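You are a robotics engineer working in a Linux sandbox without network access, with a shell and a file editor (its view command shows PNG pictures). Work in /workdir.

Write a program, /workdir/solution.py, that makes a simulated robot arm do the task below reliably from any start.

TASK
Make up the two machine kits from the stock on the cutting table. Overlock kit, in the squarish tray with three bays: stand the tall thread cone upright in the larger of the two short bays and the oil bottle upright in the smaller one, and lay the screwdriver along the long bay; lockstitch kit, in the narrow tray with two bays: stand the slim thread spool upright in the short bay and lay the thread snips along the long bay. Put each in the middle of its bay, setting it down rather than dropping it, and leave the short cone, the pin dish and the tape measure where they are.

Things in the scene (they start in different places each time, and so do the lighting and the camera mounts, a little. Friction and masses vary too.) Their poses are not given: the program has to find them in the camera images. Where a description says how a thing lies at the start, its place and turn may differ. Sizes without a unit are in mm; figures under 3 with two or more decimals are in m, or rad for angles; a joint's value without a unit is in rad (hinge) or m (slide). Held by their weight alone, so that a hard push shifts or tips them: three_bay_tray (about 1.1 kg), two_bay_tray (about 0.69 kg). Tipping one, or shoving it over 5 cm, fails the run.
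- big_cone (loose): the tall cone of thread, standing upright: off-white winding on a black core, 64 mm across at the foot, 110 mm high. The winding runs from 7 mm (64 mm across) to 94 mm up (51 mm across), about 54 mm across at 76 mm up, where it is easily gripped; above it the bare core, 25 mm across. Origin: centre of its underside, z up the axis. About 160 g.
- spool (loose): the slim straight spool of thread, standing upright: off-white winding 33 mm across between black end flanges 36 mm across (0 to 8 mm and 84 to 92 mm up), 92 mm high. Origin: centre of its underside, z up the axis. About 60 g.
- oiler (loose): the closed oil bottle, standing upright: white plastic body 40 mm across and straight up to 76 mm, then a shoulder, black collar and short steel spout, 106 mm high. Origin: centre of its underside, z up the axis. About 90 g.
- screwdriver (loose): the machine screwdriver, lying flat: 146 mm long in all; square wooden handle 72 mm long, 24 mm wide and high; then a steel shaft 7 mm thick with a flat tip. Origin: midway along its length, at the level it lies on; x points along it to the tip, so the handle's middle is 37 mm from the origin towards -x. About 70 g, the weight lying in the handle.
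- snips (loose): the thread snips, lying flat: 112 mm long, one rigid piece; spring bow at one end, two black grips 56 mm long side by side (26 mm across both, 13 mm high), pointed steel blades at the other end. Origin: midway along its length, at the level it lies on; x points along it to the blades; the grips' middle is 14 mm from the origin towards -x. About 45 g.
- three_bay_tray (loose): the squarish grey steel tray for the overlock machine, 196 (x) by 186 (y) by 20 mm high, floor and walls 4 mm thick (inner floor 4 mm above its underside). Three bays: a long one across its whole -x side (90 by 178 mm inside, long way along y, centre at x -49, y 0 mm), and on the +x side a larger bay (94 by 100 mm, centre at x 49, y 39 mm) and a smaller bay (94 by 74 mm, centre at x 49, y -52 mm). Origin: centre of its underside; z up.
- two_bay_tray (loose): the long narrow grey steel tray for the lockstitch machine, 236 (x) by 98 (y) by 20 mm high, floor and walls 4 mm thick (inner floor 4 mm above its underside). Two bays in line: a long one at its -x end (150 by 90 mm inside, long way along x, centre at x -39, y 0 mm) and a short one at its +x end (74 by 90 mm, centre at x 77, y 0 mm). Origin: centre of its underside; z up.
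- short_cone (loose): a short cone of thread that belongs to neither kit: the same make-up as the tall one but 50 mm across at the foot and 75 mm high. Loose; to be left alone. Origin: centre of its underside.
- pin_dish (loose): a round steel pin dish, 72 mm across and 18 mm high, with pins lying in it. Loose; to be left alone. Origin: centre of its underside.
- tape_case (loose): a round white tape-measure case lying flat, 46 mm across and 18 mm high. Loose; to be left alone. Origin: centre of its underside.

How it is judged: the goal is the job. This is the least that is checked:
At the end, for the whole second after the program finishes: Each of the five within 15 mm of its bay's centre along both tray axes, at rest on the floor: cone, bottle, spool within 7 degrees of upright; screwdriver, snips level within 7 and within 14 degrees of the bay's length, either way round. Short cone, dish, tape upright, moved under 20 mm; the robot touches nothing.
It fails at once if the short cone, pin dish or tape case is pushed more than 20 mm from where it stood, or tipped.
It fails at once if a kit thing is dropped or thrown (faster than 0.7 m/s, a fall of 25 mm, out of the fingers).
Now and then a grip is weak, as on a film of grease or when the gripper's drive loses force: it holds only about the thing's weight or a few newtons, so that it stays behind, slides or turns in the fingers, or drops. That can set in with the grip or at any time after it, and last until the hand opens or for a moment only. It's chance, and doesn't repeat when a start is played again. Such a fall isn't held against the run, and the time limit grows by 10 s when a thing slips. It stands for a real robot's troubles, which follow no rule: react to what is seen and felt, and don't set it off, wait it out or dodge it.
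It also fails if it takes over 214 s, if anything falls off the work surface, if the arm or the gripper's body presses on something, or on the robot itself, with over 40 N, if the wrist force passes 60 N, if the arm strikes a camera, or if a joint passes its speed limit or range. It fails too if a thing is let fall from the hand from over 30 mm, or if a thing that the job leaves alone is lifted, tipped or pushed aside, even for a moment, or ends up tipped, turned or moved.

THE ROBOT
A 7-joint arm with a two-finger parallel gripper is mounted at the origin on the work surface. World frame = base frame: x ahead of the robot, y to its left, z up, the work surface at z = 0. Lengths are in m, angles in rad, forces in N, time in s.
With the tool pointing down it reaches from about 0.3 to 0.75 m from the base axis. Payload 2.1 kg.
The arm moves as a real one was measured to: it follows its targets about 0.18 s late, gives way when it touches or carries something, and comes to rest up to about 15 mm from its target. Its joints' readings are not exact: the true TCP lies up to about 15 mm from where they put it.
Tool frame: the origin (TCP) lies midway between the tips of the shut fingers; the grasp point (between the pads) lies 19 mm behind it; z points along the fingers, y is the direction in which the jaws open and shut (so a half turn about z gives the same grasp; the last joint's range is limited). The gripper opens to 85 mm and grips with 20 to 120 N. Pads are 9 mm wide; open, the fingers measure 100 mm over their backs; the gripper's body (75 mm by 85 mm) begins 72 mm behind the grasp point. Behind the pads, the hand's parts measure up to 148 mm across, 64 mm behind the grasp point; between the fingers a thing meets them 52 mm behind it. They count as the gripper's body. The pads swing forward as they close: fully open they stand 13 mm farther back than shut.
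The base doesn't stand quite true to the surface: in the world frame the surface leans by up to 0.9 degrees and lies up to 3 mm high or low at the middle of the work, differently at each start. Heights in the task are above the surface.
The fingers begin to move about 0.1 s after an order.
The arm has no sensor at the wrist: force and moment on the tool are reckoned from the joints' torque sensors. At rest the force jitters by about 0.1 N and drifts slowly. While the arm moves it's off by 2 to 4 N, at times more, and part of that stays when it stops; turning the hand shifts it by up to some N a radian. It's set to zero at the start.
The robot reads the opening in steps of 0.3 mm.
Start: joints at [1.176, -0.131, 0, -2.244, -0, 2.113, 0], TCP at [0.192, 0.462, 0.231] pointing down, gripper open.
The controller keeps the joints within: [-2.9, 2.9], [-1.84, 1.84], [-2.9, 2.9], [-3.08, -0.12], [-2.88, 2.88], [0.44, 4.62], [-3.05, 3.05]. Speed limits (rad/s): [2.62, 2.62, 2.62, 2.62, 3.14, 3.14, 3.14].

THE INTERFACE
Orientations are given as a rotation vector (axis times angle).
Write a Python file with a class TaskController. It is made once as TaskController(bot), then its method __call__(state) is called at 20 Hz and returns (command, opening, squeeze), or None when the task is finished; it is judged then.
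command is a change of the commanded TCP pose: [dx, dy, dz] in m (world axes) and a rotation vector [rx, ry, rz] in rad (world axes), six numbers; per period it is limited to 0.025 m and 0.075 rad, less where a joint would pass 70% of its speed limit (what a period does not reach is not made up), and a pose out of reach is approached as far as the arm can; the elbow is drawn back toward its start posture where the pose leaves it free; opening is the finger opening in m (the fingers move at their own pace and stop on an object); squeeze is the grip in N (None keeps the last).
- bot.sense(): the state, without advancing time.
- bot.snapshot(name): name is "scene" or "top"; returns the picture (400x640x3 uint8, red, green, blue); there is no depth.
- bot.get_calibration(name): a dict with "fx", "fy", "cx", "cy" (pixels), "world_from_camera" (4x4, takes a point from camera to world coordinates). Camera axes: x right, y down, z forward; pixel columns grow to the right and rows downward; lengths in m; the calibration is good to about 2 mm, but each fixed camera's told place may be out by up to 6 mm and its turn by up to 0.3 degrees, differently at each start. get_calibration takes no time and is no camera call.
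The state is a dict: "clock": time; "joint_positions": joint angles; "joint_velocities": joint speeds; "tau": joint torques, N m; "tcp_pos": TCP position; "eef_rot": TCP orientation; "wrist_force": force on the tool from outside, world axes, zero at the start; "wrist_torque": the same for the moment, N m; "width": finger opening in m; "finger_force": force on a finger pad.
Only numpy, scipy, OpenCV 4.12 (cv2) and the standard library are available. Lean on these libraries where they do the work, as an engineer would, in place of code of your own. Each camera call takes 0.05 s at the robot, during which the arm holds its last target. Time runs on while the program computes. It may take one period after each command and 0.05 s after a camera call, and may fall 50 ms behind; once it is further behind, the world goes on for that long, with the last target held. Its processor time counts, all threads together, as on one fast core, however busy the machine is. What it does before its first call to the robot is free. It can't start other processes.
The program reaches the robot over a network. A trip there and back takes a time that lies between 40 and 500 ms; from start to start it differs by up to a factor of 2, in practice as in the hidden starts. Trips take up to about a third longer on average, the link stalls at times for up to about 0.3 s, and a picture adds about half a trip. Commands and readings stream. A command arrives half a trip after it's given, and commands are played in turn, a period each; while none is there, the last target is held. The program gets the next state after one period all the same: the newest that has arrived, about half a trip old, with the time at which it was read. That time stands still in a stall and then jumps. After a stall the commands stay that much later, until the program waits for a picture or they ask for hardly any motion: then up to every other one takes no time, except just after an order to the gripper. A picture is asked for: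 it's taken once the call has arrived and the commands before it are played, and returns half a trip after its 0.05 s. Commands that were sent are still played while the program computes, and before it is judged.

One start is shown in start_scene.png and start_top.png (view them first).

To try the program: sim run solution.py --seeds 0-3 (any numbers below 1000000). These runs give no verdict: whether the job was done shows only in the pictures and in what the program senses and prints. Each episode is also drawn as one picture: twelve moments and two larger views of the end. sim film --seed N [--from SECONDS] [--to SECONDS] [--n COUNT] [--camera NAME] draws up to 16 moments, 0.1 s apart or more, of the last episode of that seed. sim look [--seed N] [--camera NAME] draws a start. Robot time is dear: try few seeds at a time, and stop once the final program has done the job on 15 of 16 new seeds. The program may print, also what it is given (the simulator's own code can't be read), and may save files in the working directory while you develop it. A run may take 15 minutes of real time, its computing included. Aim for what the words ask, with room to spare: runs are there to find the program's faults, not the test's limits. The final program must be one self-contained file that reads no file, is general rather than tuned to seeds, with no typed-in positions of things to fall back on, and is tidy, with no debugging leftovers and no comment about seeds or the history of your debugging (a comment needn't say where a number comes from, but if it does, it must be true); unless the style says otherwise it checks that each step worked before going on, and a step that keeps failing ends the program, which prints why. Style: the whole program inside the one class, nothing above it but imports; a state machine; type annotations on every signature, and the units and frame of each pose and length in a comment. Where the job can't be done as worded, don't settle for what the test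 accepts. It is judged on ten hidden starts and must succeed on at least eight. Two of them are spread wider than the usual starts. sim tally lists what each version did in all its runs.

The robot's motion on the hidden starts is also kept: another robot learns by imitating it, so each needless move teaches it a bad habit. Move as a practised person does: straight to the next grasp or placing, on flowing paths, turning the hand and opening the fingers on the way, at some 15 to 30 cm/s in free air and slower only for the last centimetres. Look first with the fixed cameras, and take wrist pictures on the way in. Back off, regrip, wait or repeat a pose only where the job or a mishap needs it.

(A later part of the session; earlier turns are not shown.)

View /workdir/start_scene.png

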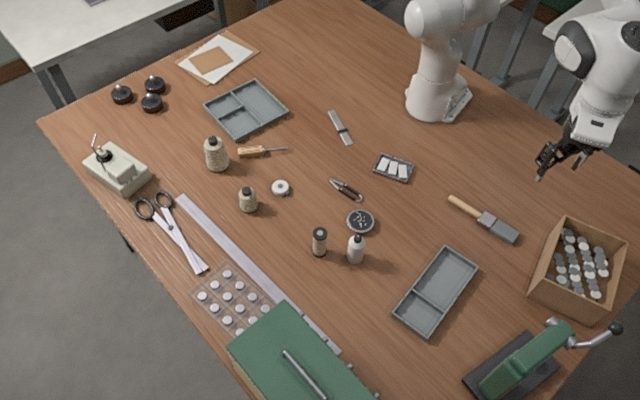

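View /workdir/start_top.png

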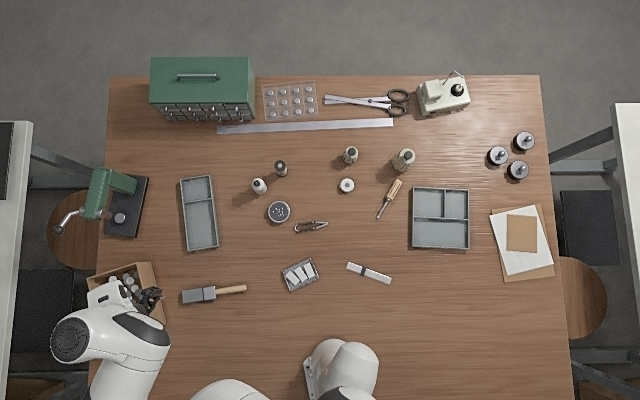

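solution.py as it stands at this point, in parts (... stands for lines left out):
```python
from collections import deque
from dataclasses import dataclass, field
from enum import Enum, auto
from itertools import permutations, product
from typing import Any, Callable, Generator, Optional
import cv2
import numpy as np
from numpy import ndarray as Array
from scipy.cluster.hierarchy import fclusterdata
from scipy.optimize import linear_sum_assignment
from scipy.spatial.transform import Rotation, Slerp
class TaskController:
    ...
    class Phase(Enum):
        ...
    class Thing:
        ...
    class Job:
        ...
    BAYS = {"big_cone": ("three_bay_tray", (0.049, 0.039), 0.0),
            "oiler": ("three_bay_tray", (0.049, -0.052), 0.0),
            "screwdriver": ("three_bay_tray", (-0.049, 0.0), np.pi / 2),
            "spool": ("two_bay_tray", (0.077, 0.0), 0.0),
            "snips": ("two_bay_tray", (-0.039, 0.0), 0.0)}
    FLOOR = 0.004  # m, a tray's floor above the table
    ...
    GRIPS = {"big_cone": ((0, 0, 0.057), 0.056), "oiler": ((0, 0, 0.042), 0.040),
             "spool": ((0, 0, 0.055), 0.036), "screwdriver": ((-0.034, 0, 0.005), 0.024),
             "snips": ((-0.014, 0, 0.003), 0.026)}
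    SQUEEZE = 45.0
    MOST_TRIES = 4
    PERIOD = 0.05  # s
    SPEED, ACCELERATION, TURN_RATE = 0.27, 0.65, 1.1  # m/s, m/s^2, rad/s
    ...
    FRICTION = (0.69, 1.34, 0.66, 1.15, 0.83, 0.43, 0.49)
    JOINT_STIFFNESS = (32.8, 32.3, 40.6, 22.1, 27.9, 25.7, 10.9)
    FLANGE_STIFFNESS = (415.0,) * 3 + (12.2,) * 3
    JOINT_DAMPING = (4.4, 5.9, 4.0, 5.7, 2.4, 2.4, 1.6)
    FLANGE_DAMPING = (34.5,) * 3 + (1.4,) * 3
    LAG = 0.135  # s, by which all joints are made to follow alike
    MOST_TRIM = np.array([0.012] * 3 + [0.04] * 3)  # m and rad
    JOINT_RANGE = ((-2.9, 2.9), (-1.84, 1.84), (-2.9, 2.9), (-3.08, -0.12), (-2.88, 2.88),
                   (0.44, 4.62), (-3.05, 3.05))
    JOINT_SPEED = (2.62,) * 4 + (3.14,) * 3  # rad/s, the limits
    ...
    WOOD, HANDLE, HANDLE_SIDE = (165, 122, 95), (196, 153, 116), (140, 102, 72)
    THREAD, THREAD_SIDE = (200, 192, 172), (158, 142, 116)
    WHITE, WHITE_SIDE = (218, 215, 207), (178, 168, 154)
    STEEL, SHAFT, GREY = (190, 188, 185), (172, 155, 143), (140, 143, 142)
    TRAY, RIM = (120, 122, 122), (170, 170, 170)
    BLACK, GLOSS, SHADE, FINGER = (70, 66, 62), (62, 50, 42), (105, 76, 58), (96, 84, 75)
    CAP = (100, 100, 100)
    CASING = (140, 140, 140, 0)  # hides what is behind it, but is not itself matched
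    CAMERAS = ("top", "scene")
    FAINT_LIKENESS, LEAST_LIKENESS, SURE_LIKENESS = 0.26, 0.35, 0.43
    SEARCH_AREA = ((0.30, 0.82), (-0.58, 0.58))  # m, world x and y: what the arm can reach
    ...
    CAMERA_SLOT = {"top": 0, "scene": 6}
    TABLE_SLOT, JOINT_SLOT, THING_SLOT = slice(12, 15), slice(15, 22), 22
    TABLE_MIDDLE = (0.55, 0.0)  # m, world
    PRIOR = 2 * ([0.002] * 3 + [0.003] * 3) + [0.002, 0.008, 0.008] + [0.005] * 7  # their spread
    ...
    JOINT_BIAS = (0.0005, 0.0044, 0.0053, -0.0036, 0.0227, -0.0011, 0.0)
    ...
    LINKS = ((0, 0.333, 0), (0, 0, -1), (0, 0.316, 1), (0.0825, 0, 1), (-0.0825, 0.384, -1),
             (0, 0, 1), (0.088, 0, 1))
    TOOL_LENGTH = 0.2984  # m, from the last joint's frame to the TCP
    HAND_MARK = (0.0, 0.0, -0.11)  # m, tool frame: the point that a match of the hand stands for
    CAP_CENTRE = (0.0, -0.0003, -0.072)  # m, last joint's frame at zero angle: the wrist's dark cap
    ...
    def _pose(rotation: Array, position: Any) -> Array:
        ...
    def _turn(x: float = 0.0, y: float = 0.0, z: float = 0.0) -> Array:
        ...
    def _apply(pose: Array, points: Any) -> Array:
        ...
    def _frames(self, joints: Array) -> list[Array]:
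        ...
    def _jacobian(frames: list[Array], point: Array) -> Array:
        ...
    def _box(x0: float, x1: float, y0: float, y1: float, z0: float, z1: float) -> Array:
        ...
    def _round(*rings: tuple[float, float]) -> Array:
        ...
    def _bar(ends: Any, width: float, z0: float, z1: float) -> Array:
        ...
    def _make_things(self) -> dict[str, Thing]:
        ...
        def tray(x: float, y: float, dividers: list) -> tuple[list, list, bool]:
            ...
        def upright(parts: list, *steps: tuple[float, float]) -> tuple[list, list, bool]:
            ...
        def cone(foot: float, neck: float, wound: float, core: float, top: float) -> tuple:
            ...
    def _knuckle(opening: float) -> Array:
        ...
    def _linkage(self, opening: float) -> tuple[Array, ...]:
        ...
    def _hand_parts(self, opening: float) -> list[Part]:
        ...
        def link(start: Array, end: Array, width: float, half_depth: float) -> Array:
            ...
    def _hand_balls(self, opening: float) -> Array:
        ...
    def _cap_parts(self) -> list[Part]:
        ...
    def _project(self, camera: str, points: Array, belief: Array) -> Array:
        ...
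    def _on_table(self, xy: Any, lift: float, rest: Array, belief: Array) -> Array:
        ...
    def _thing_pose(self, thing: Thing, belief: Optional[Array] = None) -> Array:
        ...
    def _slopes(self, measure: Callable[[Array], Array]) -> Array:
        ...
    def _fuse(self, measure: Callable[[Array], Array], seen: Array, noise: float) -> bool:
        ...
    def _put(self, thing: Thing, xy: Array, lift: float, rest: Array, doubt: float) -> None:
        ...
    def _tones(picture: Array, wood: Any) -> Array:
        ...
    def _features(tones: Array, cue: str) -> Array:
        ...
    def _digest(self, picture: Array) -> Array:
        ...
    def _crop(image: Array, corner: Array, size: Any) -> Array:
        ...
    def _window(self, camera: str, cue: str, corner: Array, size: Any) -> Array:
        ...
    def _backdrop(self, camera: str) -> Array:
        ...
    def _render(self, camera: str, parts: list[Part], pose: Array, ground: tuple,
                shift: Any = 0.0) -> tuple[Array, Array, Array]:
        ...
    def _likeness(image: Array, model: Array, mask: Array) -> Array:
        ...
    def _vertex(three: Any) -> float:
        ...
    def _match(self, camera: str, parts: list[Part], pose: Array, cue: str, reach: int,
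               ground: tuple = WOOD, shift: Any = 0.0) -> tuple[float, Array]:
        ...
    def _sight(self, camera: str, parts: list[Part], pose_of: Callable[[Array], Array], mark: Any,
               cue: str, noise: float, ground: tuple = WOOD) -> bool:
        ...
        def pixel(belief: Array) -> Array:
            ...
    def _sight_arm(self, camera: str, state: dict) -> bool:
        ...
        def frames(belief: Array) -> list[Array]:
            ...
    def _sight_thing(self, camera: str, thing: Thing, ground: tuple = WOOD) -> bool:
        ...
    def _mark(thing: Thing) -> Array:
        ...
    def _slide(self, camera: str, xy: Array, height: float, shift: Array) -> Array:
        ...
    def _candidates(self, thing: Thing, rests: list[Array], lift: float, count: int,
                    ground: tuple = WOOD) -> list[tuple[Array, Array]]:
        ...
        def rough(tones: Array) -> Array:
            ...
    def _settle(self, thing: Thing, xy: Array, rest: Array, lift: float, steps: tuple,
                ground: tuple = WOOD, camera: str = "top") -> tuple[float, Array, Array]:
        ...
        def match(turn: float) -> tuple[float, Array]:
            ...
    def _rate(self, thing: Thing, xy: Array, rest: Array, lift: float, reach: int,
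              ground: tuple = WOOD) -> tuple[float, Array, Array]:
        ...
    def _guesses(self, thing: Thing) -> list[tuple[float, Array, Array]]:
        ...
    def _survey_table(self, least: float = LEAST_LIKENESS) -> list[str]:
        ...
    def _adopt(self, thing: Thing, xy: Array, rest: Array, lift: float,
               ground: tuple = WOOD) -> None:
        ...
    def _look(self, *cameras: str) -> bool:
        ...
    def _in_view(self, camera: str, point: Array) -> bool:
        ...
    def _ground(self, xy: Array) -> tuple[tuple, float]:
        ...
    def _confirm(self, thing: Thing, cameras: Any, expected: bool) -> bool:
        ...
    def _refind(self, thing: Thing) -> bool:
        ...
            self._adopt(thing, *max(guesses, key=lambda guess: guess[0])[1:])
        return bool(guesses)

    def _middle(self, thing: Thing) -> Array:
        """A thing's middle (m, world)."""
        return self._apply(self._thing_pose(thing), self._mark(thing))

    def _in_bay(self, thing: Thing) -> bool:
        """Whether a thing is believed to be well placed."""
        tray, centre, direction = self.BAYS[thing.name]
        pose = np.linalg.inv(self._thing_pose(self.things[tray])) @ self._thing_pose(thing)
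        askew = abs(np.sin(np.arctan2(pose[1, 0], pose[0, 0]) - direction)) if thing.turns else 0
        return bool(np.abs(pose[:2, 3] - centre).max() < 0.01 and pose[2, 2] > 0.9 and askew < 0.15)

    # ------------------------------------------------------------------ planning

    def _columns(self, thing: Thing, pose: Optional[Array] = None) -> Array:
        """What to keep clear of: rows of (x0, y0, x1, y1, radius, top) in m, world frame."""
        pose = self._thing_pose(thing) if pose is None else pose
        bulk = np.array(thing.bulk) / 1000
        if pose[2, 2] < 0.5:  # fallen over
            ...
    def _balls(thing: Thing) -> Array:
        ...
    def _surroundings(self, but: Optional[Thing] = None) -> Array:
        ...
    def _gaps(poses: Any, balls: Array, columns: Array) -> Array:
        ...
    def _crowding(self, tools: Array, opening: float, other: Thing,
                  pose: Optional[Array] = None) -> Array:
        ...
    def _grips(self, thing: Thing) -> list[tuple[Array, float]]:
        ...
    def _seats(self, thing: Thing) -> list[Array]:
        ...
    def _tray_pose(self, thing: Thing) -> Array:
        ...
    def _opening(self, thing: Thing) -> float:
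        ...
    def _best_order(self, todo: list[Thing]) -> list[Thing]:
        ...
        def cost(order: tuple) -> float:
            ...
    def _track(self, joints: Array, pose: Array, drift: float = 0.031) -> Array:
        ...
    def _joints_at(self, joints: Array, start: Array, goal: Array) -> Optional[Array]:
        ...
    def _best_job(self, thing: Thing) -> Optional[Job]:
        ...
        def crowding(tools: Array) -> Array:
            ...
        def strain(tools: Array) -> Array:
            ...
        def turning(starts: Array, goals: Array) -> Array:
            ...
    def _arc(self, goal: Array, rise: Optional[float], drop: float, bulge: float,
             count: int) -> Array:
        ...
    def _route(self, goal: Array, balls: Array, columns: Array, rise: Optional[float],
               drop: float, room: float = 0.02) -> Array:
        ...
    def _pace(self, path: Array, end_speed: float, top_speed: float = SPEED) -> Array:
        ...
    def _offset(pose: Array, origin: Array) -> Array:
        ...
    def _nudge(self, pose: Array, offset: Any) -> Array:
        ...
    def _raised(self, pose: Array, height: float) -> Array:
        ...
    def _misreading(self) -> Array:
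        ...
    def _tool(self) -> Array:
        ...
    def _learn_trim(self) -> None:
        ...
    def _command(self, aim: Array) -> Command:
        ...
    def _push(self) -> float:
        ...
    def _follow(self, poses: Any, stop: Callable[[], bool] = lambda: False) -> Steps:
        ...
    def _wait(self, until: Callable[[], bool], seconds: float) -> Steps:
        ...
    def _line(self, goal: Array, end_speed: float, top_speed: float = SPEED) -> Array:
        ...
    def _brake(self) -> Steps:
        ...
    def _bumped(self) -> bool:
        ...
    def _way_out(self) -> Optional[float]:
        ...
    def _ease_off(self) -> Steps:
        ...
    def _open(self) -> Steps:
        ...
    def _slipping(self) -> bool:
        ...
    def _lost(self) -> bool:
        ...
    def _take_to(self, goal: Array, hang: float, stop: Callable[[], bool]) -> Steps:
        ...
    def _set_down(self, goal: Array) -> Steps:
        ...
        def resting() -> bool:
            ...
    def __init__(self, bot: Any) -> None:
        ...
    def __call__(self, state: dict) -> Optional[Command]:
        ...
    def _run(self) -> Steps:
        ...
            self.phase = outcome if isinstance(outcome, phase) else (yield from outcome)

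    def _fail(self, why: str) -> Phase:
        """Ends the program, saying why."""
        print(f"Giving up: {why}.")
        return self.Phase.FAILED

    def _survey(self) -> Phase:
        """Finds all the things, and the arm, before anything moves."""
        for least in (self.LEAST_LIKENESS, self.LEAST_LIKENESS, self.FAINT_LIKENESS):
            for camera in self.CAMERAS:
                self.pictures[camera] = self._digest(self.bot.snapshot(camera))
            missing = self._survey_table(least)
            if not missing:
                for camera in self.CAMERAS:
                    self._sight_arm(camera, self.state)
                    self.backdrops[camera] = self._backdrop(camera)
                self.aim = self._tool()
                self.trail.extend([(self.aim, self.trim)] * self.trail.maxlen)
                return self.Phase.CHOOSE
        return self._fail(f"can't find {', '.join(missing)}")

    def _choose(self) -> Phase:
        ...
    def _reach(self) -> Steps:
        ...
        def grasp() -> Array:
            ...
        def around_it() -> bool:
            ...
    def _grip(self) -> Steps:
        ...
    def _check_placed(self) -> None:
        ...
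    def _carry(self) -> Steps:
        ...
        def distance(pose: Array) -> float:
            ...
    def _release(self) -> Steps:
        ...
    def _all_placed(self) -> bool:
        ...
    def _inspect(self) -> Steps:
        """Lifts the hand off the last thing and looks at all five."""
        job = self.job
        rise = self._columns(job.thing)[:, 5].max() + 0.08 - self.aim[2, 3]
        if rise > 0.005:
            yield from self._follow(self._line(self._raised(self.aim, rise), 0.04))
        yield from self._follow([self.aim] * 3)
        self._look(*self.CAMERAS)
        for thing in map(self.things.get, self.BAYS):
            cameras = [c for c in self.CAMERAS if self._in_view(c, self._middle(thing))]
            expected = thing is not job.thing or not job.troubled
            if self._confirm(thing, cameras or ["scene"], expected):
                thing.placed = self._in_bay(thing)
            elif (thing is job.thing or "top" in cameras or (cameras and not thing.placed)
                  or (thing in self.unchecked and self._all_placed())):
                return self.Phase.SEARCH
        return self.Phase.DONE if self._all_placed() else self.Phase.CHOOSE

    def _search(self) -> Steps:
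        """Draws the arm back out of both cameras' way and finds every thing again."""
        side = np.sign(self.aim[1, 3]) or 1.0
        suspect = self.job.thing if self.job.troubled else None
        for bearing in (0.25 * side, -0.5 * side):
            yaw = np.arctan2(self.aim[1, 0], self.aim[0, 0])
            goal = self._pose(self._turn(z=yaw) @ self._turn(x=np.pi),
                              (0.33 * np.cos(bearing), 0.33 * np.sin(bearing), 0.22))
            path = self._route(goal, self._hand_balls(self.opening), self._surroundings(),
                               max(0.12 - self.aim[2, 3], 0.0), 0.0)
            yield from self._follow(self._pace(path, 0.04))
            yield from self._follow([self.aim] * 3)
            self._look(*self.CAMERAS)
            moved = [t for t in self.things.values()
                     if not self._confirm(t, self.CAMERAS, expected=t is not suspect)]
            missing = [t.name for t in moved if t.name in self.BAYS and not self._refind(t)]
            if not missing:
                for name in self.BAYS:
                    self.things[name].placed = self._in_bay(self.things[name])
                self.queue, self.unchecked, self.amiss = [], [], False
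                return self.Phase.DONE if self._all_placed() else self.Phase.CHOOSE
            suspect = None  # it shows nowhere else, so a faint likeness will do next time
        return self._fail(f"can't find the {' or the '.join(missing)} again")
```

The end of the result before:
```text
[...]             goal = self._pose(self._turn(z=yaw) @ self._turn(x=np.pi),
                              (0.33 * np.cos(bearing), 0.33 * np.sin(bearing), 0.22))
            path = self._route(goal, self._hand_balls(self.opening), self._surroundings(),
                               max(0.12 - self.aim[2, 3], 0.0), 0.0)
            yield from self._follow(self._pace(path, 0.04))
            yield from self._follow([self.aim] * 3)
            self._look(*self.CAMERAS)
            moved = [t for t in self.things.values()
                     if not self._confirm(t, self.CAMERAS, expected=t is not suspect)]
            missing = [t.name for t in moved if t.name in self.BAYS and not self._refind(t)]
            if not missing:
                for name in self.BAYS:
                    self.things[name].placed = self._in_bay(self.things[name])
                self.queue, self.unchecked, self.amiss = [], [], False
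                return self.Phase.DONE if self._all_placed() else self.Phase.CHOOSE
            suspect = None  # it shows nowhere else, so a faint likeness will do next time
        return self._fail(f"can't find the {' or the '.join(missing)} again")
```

```bash
cd /workdir && export OPENBLAS_NUM_THREADS=1 && cat > dev/p9.py <<'E'
s=open('solution.py').read()
def rep(a,b,n=1):
    global s
    assert s.count(a)==n,(s.count(a),a); s=s.replace(a,b)
def between(a,b,new):
    global s
    i=s.index(a); j=s.index(b,i); s=s[:i]+new+s[j:]
between('    def _in_bay(','    # ------------------------------------------------------------------ planning','''    def _bay_pose(self, thing: Thing) -> Array:
        """A thing's pose in its bay's frame: origin at the bay's centre, x along the bay."""
        return np.linalg.inv(self._tray_pose(thing) @ self._seats(thing)[0]) @ self._thing_pose(thing)

    def _in_bay(self, thing: Thing) -> bool:
        """Whether a thing is believed to be well placed."""
        pose = self._bay_pose(thing)
        askew = thing.turns and abs(pose[1, 0]) > 0.15
        return bool(np.abs(pose[:2, 3]).max() < 0.01 and pose[2, 2] > 0.9 and not askew)

'''.replace('''        return np.linalg.inv(self._tray_pose(thing) @ self._seats(thing)[0]) @ self._thing_pose(thing)
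''','''        bay = self._tray_pose(thing) @ self._seats(thing)[0]
        return np.linalg.inv(bay) @ self._thing_pose(thing)
'''))
rep("return self.Phase.DONE if self._all_placed() else self.Phase.CHOOSE","return self._finish() if self._all_placed() else self.Phase.CHOOSE",2)
rep('''    def _survey(self) -> Phase:''','''    def _finish(self) -> Phase:
        """Ends the program, saying how far each thing was seen from the middle of its bay."""
        misses = {name: np.hypot(*self._bay_pose(self.things[name])[:2, 3]) for name in self.BAYS}
        print("Both kits are made up. Off centre:",
              ", ".join(f"{name} {miss * 1000:.0f} mm" for name, miss in misses.items()))
        return self.Phase.DONE

    def _survey(self) -> Phase:''')
open('solution.py','w').write(s)
E
python3 dev/p9.py; awk 'length>100{print FILENAME":"NR": "length": "$0}' solution.py; python3 dev/offline.py 3 | tail -2 | cut -c1-150; sim run solution.py --seeds 200-203
```

```text
Both kits are made up. Off centre: big_cone 0 mm, oiler 0 mm, screwdriver 0 mm, spool 0 mm, snips 0 mm
3 DONE 40.7s cpu 0.04 qd 1.71 (0.005, 'screwdriver', 'REACH') oil 6.0s [-0.7 -1.5  3.1] 0.5 | big 13.3s [ 0.3 -0.3  2.8] 0.2 | sni 20.2s [-0.1 -0.7  0
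seed 200: ran (40.92 s, 1.55 s of it while the program computed)
  peaks (forces smoothed over 0.04 s; joint_speed as a share of its limit): {'wrist_N': 7.81, 'joint_speed': 0.39}
  printed:
    Both kits are made up. Off centre: big_cone 3 mm, oiler 4 mm, screwdriver 5 mm, spool 4 mm, snips 5 mm
seed 201: ran (44.27 s, 1.34 s of it while the program computed)
  peaks (forces smoothed over 0.04 s; joint_speed as a share of its limit): {'wrist_N': 8.71, 'joint_speed': 0.33}
  printed:
    Both kits are made up. Off centre: big_cone 3 mm, oiler 3 mm, screwdriver 2 mm, spool 6 mm, snips 4 mm
seed 202: ran (49.13 s, 1.64 s of it while the program computed)
  peaks (forces smoothed over 0.04 s; joint_speed as a share of its limit): {'wrist_N': 5.91, 'joint_speed': 0.33}
  printed:
    The spool slipped.
    Both kits are made up. Off centre: big_cone 4 mm, oiler 0 mm, screwdriver 8 mm, spool 5 mm, snips 4 mm
seed 203: ran (47.43 s, 1.42 s of it while the program computed)
  peaks (forces smoothed over 0.04 s; joint_speed as a share of its limit): {'wrist_N': 9.07, 'joint_speed': 0.3}
  printed:
    Both kits are made up. Off centre: big_cone 6 mm, oiler 2 mm, screwdriver 5 mm, spool 4 mm, snips 3 mm
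seed 200 drawn, picture: /workdir/pics/film_52_200.png
seed 201 drawn, picture: /workdir/pics/film_52_201.png
seed 202 drawn, picture: /workdir/pics/film_52_202.png
seed 203 drawn, picture: /workdir/pics/film_52_203.png
4 run
```

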